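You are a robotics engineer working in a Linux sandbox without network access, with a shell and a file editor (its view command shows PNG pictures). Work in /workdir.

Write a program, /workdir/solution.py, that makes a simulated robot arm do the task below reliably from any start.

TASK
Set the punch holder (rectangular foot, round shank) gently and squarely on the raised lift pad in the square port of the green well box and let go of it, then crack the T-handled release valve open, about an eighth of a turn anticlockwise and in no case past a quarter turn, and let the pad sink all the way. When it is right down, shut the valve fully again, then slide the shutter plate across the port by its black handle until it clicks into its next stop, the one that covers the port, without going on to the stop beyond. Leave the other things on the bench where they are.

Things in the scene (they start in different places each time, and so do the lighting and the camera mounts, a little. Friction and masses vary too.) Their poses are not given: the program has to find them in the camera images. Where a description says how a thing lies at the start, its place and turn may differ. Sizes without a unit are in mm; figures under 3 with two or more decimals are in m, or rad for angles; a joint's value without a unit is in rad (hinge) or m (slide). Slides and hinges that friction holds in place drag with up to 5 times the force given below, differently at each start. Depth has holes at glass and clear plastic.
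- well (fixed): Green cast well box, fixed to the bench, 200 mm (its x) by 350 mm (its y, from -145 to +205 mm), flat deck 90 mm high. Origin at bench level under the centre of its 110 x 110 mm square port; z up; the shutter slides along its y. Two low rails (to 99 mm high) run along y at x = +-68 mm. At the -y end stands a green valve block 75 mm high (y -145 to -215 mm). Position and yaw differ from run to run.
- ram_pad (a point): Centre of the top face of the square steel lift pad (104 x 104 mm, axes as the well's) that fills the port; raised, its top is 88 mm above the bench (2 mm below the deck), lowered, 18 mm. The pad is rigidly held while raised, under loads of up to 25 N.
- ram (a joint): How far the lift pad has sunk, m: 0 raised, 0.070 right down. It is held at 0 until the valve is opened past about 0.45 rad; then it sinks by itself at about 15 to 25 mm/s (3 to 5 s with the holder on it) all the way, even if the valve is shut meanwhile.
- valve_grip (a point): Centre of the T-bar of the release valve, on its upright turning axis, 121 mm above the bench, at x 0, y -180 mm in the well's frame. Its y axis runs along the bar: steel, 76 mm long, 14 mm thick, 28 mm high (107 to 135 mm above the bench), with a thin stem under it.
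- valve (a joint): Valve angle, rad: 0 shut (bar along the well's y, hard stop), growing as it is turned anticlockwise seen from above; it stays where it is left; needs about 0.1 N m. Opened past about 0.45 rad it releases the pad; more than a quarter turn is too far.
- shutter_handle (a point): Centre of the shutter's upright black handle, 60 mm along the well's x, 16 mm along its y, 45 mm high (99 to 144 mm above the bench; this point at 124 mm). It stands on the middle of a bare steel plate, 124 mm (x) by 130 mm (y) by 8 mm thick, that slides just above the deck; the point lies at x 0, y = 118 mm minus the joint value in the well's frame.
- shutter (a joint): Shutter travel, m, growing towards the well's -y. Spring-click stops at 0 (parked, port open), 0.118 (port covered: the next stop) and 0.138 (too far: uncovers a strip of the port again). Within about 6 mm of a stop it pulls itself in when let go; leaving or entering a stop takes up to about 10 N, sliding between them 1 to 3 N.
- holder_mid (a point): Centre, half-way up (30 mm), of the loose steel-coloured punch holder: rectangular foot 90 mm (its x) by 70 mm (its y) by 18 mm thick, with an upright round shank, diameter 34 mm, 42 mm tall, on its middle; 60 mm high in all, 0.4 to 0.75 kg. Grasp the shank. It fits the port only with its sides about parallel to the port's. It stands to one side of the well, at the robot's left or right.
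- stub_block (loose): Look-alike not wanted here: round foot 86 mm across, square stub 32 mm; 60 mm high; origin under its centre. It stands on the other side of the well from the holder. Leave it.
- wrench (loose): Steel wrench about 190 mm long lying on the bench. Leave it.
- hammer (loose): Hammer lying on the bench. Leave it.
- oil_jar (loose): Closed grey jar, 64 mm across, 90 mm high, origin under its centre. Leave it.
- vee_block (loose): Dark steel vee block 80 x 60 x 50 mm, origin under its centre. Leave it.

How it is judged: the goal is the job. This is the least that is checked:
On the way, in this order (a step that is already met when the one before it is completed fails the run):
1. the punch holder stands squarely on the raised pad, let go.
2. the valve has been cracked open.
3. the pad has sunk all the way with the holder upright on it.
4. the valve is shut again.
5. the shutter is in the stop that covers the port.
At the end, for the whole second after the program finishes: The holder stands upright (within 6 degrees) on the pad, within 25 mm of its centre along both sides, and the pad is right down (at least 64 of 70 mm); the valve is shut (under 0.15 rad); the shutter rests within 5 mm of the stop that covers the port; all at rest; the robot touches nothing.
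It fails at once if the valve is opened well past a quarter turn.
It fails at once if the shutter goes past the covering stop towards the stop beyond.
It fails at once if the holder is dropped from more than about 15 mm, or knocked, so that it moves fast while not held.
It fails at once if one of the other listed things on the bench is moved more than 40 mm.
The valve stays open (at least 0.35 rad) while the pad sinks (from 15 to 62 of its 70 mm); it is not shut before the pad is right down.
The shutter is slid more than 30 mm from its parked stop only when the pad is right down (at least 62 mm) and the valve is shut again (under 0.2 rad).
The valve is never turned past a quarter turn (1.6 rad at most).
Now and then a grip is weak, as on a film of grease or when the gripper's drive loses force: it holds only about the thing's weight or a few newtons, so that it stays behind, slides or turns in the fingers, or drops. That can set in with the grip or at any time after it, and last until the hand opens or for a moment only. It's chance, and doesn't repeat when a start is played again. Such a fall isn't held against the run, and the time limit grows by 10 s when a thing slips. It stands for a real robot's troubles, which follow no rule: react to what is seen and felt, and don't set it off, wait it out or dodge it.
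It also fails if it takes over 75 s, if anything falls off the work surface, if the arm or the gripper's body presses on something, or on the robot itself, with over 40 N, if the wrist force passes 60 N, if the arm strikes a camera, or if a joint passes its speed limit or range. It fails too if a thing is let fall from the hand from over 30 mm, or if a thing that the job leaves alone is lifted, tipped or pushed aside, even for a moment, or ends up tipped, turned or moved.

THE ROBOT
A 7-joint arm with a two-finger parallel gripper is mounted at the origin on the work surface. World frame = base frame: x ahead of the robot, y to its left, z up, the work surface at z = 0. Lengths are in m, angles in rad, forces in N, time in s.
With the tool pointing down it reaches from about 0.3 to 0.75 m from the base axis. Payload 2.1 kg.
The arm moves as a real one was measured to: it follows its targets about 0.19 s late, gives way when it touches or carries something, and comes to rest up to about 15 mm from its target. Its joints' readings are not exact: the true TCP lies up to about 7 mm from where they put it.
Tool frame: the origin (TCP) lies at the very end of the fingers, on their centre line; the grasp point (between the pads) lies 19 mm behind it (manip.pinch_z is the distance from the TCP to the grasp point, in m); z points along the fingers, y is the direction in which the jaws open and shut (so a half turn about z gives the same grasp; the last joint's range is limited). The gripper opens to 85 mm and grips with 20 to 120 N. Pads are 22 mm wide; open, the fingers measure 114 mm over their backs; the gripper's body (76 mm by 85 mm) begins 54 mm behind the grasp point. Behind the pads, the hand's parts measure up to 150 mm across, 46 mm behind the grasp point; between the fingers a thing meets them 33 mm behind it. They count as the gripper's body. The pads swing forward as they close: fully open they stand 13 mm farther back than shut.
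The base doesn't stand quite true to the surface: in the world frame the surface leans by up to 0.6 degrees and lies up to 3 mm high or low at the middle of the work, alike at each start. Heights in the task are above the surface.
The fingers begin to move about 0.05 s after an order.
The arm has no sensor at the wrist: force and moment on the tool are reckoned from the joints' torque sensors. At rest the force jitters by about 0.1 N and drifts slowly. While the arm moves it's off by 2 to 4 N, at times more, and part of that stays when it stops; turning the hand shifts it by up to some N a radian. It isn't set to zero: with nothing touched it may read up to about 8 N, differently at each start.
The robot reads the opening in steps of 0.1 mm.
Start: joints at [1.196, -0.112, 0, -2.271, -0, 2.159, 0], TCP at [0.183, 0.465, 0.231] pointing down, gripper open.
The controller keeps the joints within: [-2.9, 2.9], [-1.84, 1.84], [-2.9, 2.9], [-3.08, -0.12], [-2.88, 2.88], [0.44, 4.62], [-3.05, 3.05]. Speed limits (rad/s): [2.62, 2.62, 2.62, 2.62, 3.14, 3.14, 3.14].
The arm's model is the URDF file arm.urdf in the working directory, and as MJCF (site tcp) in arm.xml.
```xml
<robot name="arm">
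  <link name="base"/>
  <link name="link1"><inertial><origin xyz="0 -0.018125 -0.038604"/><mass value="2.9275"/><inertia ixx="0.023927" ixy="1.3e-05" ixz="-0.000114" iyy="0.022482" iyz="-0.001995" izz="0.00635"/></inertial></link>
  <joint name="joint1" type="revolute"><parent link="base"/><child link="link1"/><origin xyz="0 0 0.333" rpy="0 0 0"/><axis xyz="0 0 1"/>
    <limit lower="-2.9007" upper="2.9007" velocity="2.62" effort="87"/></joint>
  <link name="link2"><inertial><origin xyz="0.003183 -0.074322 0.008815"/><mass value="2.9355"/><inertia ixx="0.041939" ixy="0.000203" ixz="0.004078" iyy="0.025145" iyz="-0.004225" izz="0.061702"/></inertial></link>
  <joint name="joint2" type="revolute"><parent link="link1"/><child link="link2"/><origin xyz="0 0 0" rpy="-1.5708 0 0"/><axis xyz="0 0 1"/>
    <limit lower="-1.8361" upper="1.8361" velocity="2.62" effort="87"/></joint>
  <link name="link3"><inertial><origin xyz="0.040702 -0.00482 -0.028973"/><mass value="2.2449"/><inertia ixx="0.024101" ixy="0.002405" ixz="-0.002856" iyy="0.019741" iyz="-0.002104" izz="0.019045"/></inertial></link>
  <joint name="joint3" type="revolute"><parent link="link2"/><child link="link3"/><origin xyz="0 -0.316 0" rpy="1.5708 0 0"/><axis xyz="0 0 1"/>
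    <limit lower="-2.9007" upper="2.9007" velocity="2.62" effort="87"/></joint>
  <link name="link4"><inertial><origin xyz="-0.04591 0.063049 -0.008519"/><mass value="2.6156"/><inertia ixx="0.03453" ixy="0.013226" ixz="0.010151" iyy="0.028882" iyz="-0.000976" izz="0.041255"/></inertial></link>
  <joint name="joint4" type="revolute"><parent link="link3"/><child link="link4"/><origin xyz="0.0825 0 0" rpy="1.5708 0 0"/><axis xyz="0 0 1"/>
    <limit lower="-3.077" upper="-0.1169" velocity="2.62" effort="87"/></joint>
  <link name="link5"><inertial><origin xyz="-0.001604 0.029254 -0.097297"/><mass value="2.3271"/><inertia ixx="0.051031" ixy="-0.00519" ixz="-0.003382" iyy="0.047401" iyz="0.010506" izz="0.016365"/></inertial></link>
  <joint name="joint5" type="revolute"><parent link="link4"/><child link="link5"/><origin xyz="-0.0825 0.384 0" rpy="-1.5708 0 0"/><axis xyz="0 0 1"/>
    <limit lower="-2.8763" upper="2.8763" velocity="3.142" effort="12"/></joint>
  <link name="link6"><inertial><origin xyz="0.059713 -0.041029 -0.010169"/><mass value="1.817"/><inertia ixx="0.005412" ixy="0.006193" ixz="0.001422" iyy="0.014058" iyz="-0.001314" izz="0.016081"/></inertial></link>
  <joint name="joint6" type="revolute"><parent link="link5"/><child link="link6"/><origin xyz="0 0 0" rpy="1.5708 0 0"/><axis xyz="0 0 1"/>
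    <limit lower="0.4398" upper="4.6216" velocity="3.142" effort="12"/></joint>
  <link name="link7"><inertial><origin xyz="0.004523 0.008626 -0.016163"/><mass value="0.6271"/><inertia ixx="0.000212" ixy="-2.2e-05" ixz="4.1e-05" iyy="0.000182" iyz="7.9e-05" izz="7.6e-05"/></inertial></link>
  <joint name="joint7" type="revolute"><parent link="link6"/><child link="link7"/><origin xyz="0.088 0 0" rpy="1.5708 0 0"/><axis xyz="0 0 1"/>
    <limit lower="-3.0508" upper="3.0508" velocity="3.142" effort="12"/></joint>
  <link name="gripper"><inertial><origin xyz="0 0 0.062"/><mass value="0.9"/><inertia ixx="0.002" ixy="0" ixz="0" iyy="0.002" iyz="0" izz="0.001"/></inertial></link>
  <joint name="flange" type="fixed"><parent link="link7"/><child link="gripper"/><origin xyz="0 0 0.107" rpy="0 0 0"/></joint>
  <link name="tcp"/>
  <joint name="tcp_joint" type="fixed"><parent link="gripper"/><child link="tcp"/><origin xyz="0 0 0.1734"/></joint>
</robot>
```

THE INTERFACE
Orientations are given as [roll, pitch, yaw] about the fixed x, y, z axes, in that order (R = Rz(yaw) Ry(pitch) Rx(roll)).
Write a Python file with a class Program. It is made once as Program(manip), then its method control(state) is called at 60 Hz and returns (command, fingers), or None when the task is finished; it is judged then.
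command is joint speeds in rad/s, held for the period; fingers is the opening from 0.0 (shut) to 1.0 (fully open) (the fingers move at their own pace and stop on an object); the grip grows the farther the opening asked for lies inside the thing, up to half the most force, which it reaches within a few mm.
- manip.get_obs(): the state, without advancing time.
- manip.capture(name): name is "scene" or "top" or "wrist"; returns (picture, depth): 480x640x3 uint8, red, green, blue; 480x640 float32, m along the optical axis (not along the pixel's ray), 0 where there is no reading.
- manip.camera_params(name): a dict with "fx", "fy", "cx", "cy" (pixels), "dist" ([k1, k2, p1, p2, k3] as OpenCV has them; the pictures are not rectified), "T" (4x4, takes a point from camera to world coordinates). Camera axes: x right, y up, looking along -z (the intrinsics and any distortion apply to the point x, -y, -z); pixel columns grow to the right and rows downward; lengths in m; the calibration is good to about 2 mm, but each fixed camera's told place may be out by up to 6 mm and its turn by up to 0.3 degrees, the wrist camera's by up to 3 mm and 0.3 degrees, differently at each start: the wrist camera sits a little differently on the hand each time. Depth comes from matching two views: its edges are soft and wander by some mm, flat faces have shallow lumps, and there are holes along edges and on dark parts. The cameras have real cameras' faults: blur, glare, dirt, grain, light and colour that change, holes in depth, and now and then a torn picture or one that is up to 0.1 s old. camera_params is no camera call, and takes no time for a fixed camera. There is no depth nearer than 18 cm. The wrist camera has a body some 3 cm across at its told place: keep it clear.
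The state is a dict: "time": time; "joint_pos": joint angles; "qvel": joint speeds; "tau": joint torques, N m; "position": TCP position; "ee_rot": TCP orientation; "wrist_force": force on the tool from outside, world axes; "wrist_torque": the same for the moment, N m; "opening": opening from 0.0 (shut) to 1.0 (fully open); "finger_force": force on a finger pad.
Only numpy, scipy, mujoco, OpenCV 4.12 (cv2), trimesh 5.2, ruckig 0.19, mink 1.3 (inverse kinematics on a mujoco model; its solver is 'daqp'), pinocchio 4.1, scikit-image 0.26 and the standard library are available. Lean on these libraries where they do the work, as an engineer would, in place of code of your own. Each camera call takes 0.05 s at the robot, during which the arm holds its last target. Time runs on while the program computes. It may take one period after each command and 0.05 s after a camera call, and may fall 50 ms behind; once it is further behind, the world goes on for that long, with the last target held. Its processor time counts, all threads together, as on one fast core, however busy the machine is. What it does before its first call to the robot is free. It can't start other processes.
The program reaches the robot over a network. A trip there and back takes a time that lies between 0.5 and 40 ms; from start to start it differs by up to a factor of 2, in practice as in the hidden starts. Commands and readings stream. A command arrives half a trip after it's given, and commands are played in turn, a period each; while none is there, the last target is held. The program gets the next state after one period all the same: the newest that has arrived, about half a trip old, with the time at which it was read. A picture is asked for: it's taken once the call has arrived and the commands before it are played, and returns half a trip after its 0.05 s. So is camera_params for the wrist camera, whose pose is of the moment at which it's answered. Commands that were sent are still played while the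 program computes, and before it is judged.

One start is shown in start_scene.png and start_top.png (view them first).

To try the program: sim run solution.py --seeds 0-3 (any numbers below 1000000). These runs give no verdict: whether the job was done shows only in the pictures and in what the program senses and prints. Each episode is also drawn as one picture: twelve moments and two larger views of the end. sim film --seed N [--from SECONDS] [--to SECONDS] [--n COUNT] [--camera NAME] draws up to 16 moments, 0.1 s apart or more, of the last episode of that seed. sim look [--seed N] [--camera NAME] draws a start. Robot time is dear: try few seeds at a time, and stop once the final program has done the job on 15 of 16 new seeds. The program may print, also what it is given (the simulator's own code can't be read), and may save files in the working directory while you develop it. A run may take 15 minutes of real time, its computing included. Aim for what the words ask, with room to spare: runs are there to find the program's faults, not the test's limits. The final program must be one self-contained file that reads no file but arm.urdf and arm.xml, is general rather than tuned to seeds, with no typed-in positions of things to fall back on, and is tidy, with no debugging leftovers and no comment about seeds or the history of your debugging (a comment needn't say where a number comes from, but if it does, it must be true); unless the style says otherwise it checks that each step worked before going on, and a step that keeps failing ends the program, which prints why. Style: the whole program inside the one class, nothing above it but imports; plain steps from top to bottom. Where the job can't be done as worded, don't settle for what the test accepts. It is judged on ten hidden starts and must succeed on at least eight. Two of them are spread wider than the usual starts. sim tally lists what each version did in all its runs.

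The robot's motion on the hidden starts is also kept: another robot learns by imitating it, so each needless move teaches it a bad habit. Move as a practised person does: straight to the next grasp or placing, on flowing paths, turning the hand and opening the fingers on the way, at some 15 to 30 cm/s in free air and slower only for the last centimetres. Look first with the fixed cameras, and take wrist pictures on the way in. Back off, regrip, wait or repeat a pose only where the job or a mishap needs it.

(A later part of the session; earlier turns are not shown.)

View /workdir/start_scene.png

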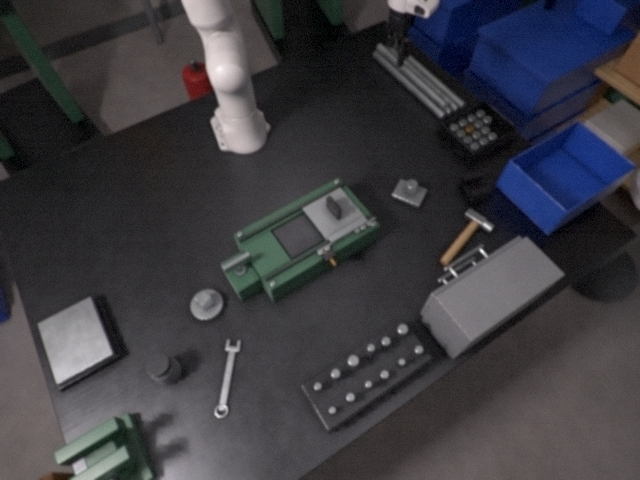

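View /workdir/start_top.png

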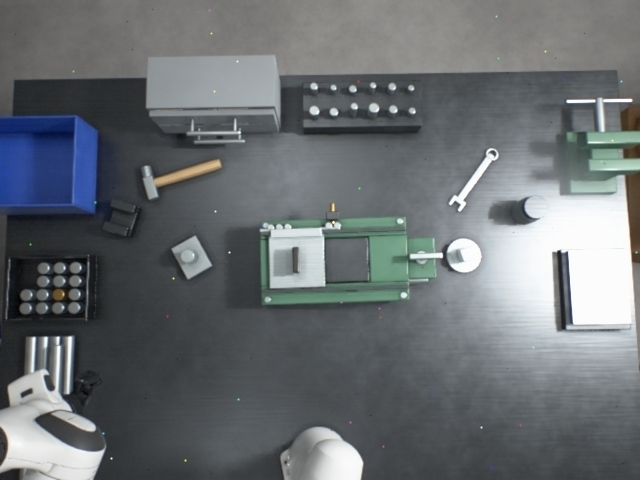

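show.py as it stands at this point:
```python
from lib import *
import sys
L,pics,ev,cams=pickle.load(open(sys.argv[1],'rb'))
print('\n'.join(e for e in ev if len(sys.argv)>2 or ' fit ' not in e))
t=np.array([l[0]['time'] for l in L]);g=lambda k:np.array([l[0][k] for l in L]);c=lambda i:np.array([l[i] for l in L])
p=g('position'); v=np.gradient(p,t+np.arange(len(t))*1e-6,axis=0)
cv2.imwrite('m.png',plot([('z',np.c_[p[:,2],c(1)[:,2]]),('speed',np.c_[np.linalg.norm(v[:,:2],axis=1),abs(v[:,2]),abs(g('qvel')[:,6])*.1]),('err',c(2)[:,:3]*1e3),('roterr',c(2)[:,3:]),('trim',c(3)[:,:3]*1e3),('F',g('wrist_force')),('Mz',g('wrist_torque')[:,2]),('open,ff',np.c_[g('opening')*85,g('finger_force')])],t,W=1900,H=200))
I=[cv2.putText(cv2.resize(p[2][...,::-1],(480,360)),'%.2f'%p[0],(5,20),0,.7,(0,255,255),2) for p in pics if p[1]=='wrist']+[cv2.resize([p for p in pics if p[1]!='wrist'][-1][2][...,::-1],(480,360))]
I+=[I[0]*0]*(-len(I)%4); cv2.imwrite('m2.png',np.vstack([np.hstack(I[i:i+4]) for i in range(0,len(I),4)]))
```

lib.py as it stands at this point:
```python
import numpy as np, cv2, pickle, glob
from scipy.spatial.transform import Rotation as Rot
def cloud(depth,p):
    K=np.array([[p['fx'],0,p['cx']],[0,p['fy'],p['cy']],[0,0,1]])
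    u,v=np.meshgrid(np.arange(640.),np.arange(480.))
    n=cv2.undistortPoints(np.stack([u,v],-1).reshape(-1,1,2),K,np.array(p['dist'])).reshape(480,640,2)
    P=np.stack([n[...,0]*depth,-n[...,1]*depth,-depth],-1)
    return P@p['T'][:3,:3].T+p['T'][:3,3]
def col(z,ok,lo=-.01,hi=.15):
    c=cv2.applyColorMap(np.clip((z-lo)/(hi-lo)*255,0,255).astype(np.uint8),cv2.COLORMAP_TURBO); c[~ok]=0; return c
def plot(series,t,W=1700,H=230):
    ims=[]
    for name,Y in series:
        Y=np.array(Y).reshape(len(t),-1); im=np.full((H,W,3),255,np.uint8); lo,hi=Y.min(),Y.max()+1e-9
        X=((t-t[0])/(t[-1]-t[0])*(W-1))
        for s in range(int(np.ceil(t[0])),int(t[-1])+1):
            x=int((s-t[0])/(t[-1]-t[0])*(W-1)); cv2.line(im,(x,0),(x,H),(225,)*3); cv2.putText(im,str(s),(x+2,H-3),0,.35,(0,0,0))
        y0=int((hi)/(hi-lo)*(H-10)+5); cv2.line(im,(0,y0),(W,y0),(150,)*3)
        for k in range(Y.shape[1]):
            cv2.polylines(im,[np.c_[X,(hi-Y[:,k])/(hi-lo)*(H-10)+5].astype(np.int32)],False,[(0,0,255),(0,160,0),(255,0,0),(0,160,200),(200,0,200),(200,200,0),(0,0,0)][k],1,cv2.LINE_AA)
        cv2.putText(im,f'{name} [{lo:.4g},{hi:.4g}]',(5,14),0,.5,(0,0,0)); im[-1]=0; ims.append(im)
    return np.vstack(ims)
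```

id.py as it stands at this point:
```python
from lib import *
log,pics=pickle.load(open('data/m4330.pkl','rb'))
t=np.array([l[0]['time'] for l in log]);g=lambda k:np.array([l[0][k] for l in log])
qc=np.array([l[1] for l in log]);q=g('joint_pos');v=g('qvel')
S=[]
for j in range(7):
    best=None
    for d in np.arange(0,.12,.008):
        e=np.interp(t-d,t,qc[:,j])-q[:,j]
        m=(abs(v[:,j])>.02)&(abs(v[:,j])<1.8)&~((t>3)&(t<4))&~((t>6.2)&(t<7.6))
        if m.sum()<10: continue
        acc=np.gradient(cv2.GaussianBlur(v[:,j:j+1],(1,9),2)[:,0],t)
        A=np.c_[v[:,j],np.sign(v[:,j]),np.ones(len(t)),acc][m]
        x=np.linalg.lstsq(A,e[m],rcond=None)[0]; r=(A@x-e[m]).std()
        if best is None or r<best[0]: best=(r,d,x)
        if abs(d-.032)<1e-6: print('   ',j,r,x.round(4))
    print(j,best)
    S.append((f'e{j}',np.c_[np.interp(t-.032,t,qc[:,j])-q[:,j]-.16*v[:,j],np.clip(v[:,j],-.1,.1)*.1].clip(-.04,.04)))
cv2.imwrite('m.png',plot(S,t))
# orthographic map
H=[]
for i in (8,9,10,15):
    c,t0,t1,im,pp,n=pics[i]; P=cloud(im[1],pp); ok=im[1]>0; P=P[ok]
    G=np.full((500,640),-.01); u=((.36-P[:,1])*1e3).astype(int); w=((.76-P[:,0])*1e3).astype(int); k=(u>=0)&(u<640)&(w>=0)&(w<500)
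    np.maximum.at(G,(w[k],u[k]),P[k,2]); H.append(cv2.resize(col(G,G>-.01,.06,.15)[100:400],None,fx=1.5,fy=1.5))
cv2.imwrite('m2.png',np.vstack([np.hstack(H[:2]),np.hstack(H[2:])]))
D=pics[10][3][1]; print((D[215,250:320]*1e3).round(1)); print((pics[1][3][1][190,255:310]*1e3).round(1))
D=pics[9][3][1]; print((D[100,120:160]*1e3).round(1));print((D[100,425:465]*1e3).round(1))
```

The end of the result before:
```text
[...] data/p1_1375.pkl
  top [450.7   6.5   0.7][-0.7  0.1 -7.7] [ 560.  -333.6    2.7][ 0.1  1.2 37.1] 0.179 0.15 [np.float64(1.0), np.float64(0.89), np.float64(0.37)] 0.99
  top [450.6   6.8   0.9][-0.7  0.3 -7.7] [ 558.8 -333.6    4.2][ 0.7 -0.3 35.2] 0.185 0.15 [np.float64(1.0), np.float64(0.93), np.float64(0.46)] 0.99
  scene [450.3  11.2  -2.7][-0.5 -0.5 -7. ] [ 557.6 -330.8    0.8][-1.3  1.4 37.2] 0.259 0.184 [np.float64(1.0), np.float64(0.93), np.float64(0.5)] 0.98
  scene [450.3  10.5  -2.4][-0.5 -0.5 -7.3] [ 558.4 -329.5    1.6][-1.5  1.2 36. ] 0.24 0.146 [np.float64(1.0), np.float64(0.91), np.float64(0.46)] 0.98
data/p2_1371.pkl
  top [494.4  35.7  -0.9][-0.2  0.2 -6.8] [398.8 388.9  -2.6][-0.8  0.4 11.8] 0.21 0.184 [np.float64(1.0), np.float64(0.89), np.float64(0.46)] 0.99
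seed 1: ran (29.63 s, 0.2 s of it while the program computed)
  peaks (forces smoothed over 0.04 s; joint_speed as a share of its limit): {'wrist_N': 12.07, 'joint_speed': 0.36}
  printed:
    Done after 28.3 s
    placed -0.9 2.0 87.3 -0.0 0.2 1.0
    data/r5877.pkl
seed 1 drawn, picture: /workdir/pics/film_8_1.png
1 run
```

```bash
cd /workdir; python show.py data/r5877.pkl
```

View /workdir/m.png

View /workdir/m2.png

View /workdir/pics/film_8_1.png

```text
0.07-0.32 survey 398.8 389.3 -2.5 -1.0 2.0 11.6 | [183.  465.1 230.   68.5] op 85.0
1.15-2.44 look_on_way_down 410.8 380.2 -0.2 -0.3 -0.4 13.7 | [398.8 389.   77.2  11.1] op 70.0
2.44-3.67 lower_onto None | [409.6 379.7  27.7  13.9] op 70.0
3.67-4.09 grip True | [413.6 384.   18.9  13.9] op 32.6
0.32-4.09 pick_holder -3.7 0.0 19.0 179.6 0.5 0.3 | [413.6 384.   18.9  13.9] op 32.6
6.38-8.56 look_on_way_down 513.8 27.3 2.4 -1.0 -3.1 -7.5 | [503.2  26.4 121.9  -6.9] op 32.6
10.06-10.71 touch_down True | [507.2  27.3 110.5  -6.9] op 32.6
4.09-10.71 place_holder True | [507.2  27.3 110.5  -6.9] op 32.6
10.71-10.84 let_go None | [508.2  27.3 110.9  -6.9] op 42.1
10.84-11.67 inspect_pad 508.7 31.6 89.5 -1.1 -2.9 -6.5 | [509.   28.4 193.6  -6.9] op 70.0
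12.88-13.78 look_on_way_down 504.8 20.8 0.6 -1.3 -0.6 -7.3 | [ 482.  -147.4  138.7  -97.7] op 50.0
13.78-15.55 lower_onto None | [ 479.5 -155.8  105.4  -97.1] op 50.0
15.55-15.95 grip True | [ 482.5 -156.7  110.9  -97.1] op 13.1
11.67-15.95 grip_valve None | [ 482.5 -156.7  110.9  -97.1] op 13.1
15.95-17.40 turn_valve None | [ 483.7 -156.3  110.9  -53.7] op 13.1
17.40-17.49 measure_sinking 0.016 | [ 483.7 -156.3  110.9  -53.5] op 13.1
17.61-17.71 measure_sinking 0.022 | [ 483.7 -156.3  110.9  -53.4] op 13.1
17.82-17.92 measure_sinking 0.028 | [ 483.7 -156.3  110.9  -53.4] op 13.1
18.02-18.11 measure_sinking 0.032 | [ 483.7 -156.3  110.9  -53.4] op 13.1
18.21-18.30 measure_sinking 0.038 | [ 483.7 -156.3  110.9  -53.4] op 13.1
18.42-18.51 measure_sinking 0.042 | [ 483.8 -156.3  110.9  -53.4] op 13.1
18.61-18.71 measure_sinking 0.048 | [ 483.8 -156.3  110.9  -53.4] op 13.1
18.82-18.92 measure_sinking 0.052 | [ 483.8 -156.3  110.9  -53.4] op 13.1
19.02-19.12 measure_sinking 0.058 | [ 483.8 -156.3  110.9  -53.4] op 13.1
19.23-19.32 measure_sinking 0.064 | [ 483.8 -156.3  110.9  -53.4] op 13.1
19.43-19.52 measure_sinking 0.070 | [ 483.8 -156.3  110.9  -53.4] op 13.1
19.62-19.71 measure_sinking 0.070 | [ 483.8 -156.3  110.9  -53.4] op 13.1
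19.82-19.92 measure_sinking 0.070 | [ 483.8 -156.3  110.9  -53.4] op 13.1
20.02-20.12 measure_sinking 0.070 | [ 483.8 -156.3  110.9  -53.4] op 13.1
17.40-20.12 watch_pad_sink None | [ 483.8 -156.3  110.9  -53.4] op 13.1
20.12-21.58 turn_valve None | [ 482.4 -156.6  110.8  -98.7] op 13.1
21.58-21.72 let_go None | [ 482.4 -156.6  110.7  -99.1] op 22.7
23.43-23.88 look_on_way_down 505.7 22.0 3.5 -0.8 -0.9 -7.4 | [521.5 139.9 182.5  -7.7] op 50.0
23.88-24.68 lower_onto None | [519.7 139.2 109.9  -7. ] op 50.0
24.68-25.07 grip True | [519.1 144.1 109.7  -7.3] op 15.3
25.07-27.07 slide_shutter None | [505.4  27.3 110.7  -7.4] op 15.3
27.07-27.21 let_go None | [504.2  18.7 109.9  -7.5] op 24.8
28.01-28.11 measure_shutter 0.118 | [507.7  31.7 216.8  -7.4] op 45.0
21.72-28.26 close_shutter None | [504.1  31.2 227.4  -7.4] op 45.0
```

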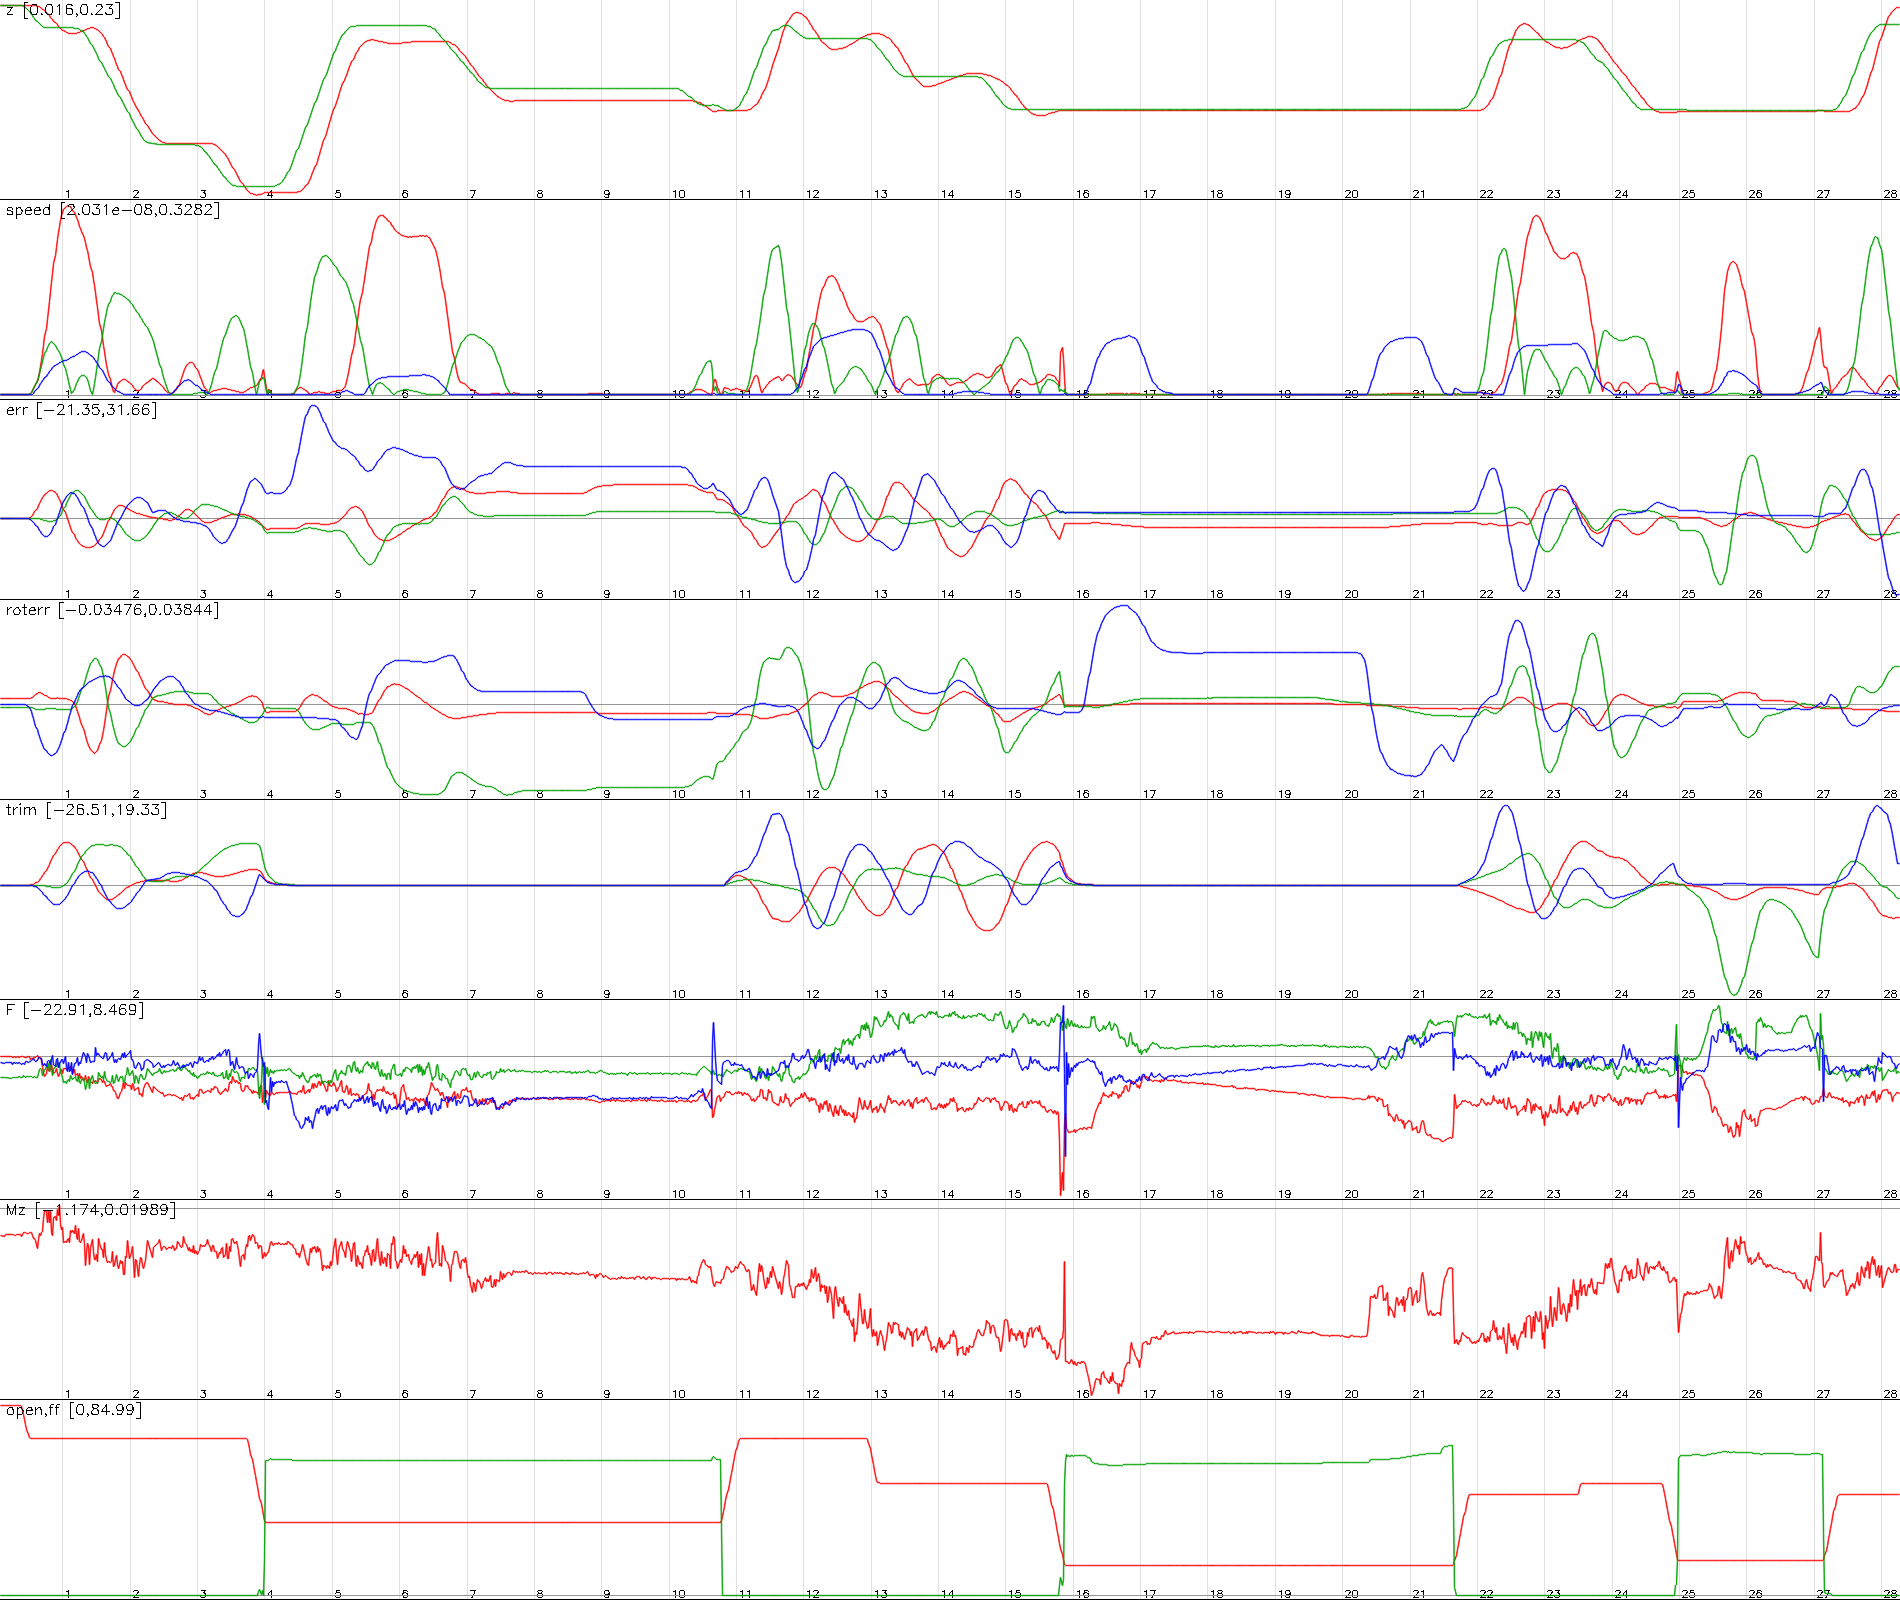

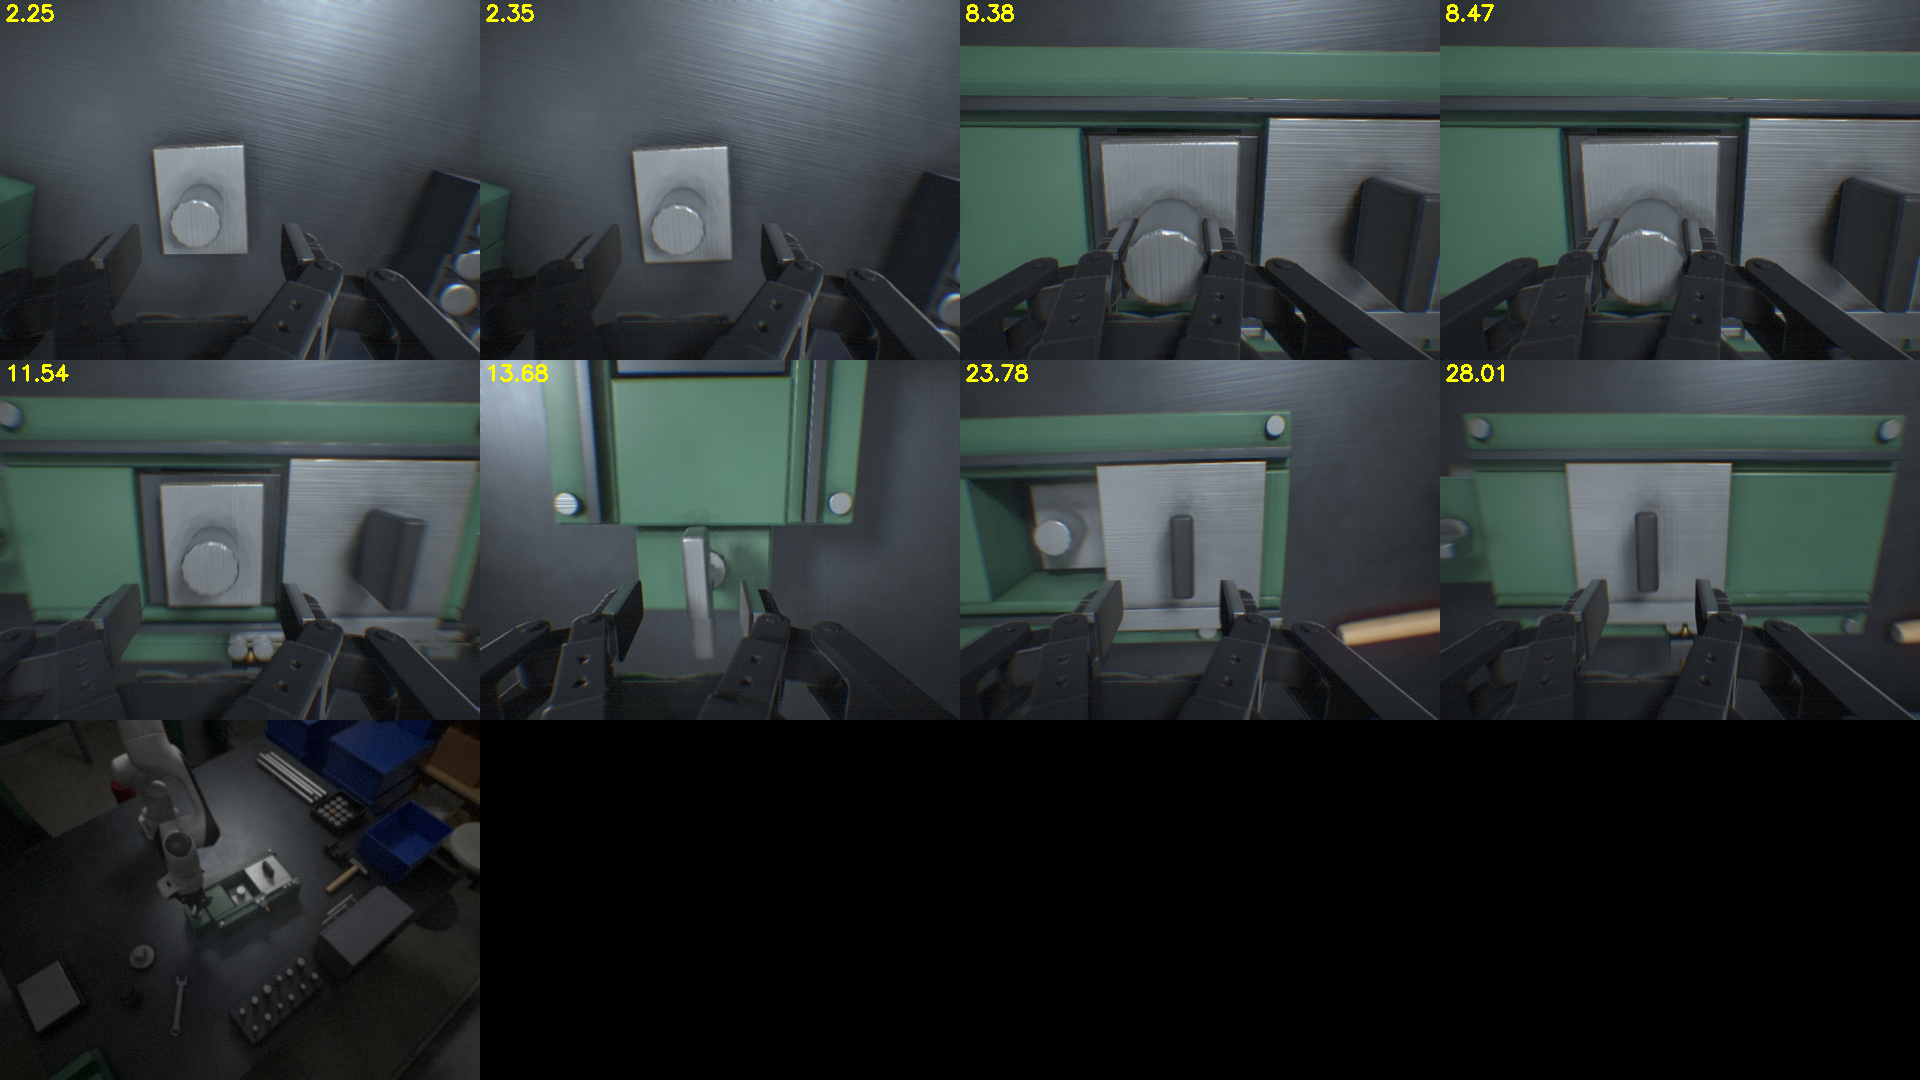

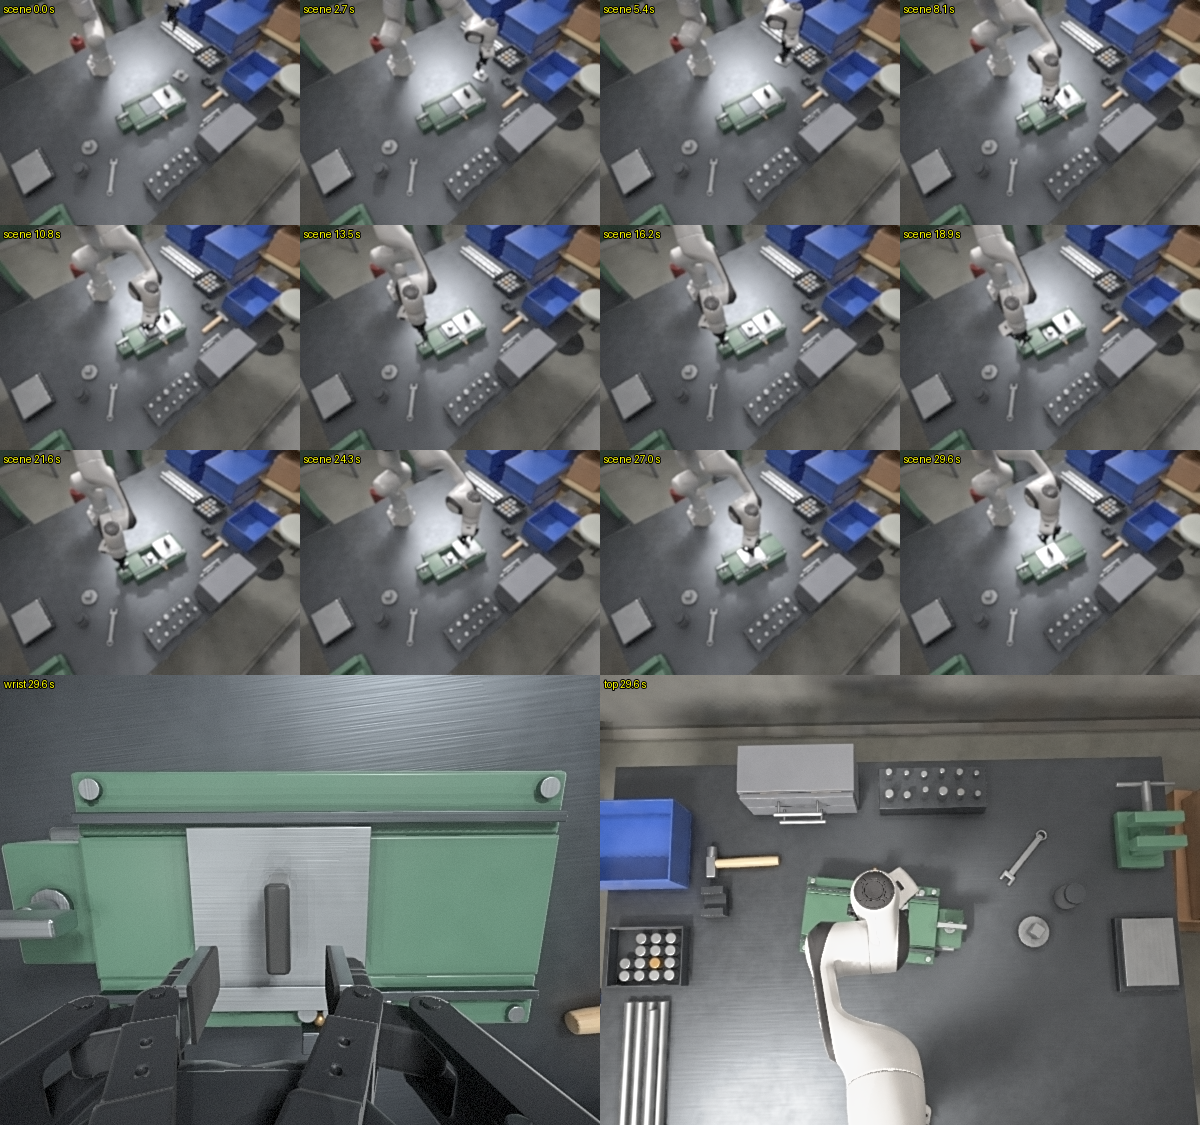

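```bash
cd /workdir; cat > id2.py <<'E'
from lib import *
import mujoco, mink
from scipy.optimize import least_squares
m=mujoco.MjModel.from_xml_path('arm.xml'); d=mujoco.MjData(m)
def MJ(q):
    d.qpos[:]=q; mujoco.mj_forward(m,d); J=np.zeros((6,7)); mujoco.mj_jacSite(m,d,J[:3],J[3:],0)
    M=np.zeros((7,7))
    for i in range(7): mujoco.mj_mulM(m,d,M[i],np.eye(7)[i])
    return M,J
def load1():
    log,_=pickle.load(open('data/m4330.pkl','rb'))
    t=np.array([l[0]['time'] for l in log]);g=lambda k:np.array([l[0][k] for l in log])
    return t,np.array([l[1] for l in log]),g('joint_pos'),g('qvel')
def load2():
    L,*_=pickle.load(open('data/r5877.pkl','rb'))
    t=np.array([l[0]['time'] for l in L]);g=lambda k:np.array([l[0][k] for l in L]); q=g('joint_pos')
    cfg=mink.Configuration(m); cfg.update(q[0]); T=mink.FrameTask('tcp','site',1.,1.); E=mink.PostureTask(m,cost=[0,0,.02,0,0,0,0]); E.set_target(np.zeros(7)); qc=[]
    for st,p,e,tr,*_ in L:
        R=Rot.from_rotvec(tr[3:])*Rot.from_euler('xyz',[np.pi,0,p[3]])
        T.set_target(mink.SE3.from_rotation_and_translation(mink.SO3.from_matrix(R.as_matrix()),p[:3]+tr[:3]))
        cfg.integrate_inplace(mink.solve_ik(cfg,[T,E],1/60,'daqp',damping=1e-4),1/60); qc.append(cfg.q.copy())
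    return t,np.array(qc),q,g('qvel')
h=1/240
def seg(D,a,b):
    t,qc,q,v=D; T=np.arange(a,b,h); I=lambda A,T,t=t:np.array([np.interp(T,t,x) for x in A.T]).T
    # command k ramps over one period from its own time
    tt=np.ravel(np.c_[t,t+1/60-1e-4]); cc=np.stack([np.vstack([qc[:1],qc[:-1]]),qc],1).reshape(-1,7)
    Q=I(q,T); mj=[MJ(x) for x in Q]
    return dict(T=T,Q=Q,v0=I(v,T[:1])[0],M=np.array([x[0] for x in mj]),J=np.array([x[1] for x in mj]),c=lambda dl:I(cc,T-dl,tt))
def simulate(X,s):
    # X: batch of parameter vectors
    Kq,Dq,F=np.exp(X[:,:7]),np.exp(X[:,7:14]),np.exp(X[:,14:21]); k=np.exp(X[:,21:25]); dl=X[:,25]; tf=np.exp(X[:,26]); off=X[:,27:34]
    Kx=np.repeat(k[:,:2],3,1);Dx=np.repeat(k[:,2:],3,1)
    C=np.array([s['c'](x) for x in dl]); q=np.tile(s['Q'][0],(len(X),1)); v=np.tile(s['v0'],(len(X),1)); f=C[:,0].copy(); out=[]; I=np.eye(7); fr=np.zeros_like(q)
    for i in range(len(s['T'])):
        out.append(q.copy()); J=s['J'][i]; M=s['M'][i]
        f+=(1-np.exp(-h/tf))[:,None]*(C[:,i]-f)
        K=Kq[:,:,None]*I+np.einsum('ai,ba,aj->bij',J,Kx,J); D=Dq[:,:,None]*I+np.einsum('ai,ba,aj->bij',J,Dx,J)
        b=(M@v.T).T+h*(np.einsum('bij,bj->bi',K,f-q)+off); w=v
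        for _ in range(3): w=np.linalg.solve(M+h*(D+(F/np.sqrt(w*w+.002**2))[:,:,None]*I),b[...,None])[...,0]
        v=w; q=q+h*v
    return np.array(out)
if __name__=='__main__':
    D1,D2=load1(),load2(); S=[seg(D1,0,10.5),seg(D1,12.4,16.5),seg(D2,0,3.8),seg(D2,10.9,15.7),seg(D2,21.75,24.8)]
    x0=np.r_[np.log([40,30,50,25,35,25,10]),np.log([4,6,5,5,3,2,1]),np.log([1,1,1,1,.5,.5,.3]),np.log([400,15,37,2]),.03,np.log(.03),np.zeros(7)]
    def res(X): return np.hstack([(simulate(X,s)-s['Q'][:,None])[::6].transpose(1,0,2).reshape(len(X),-1)*1e3 for s in S]+[(X-x0)*2])
    def jac(x):
        R=res(np.vstack([x,x+np.eye(len(x))*2e-3])); return (R[1:]-R[0]).T/2e-3
    print(res(x0[None]).std())
    r=least_squares(lambda x:res(x[None])[0],x0,jac,max_nfev=25,x_scale=np.r_[np.ones(25),.05,1,np.ones(7)])
    x=r.x; np.save('id.npy',x); print(r.fun.std()); np.set_printoptions(precision=3,suppress=True)
    print(np.exp(x[:21]).reshape(3,7),np.exp(x[21:25]),x[25],np.exp(x[26]),x[27:])
E
time OMP_NUM_THREADS=1 python id2.py
```

```text
7.775704700854641
1.4963068044897594
[[ 73.831  52.78   90.152  33.029 361.272  39.091  19.967]
 [ 10.484  10.036   4.462   6.814   1.86    3.543   2.173]
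 [  1.137   1.346   1.393   0.84    8.154   1.339   0.575]] [306.399  21.444  19.021   2.883] 0.07349366881576905 0.007203864979783632 [ 0.123  1.258 -0.224 -0.604 -0.535  0.002  0.14 ]

real	0m57.143s
user	0m56.757s
sys	0m0.324s
```

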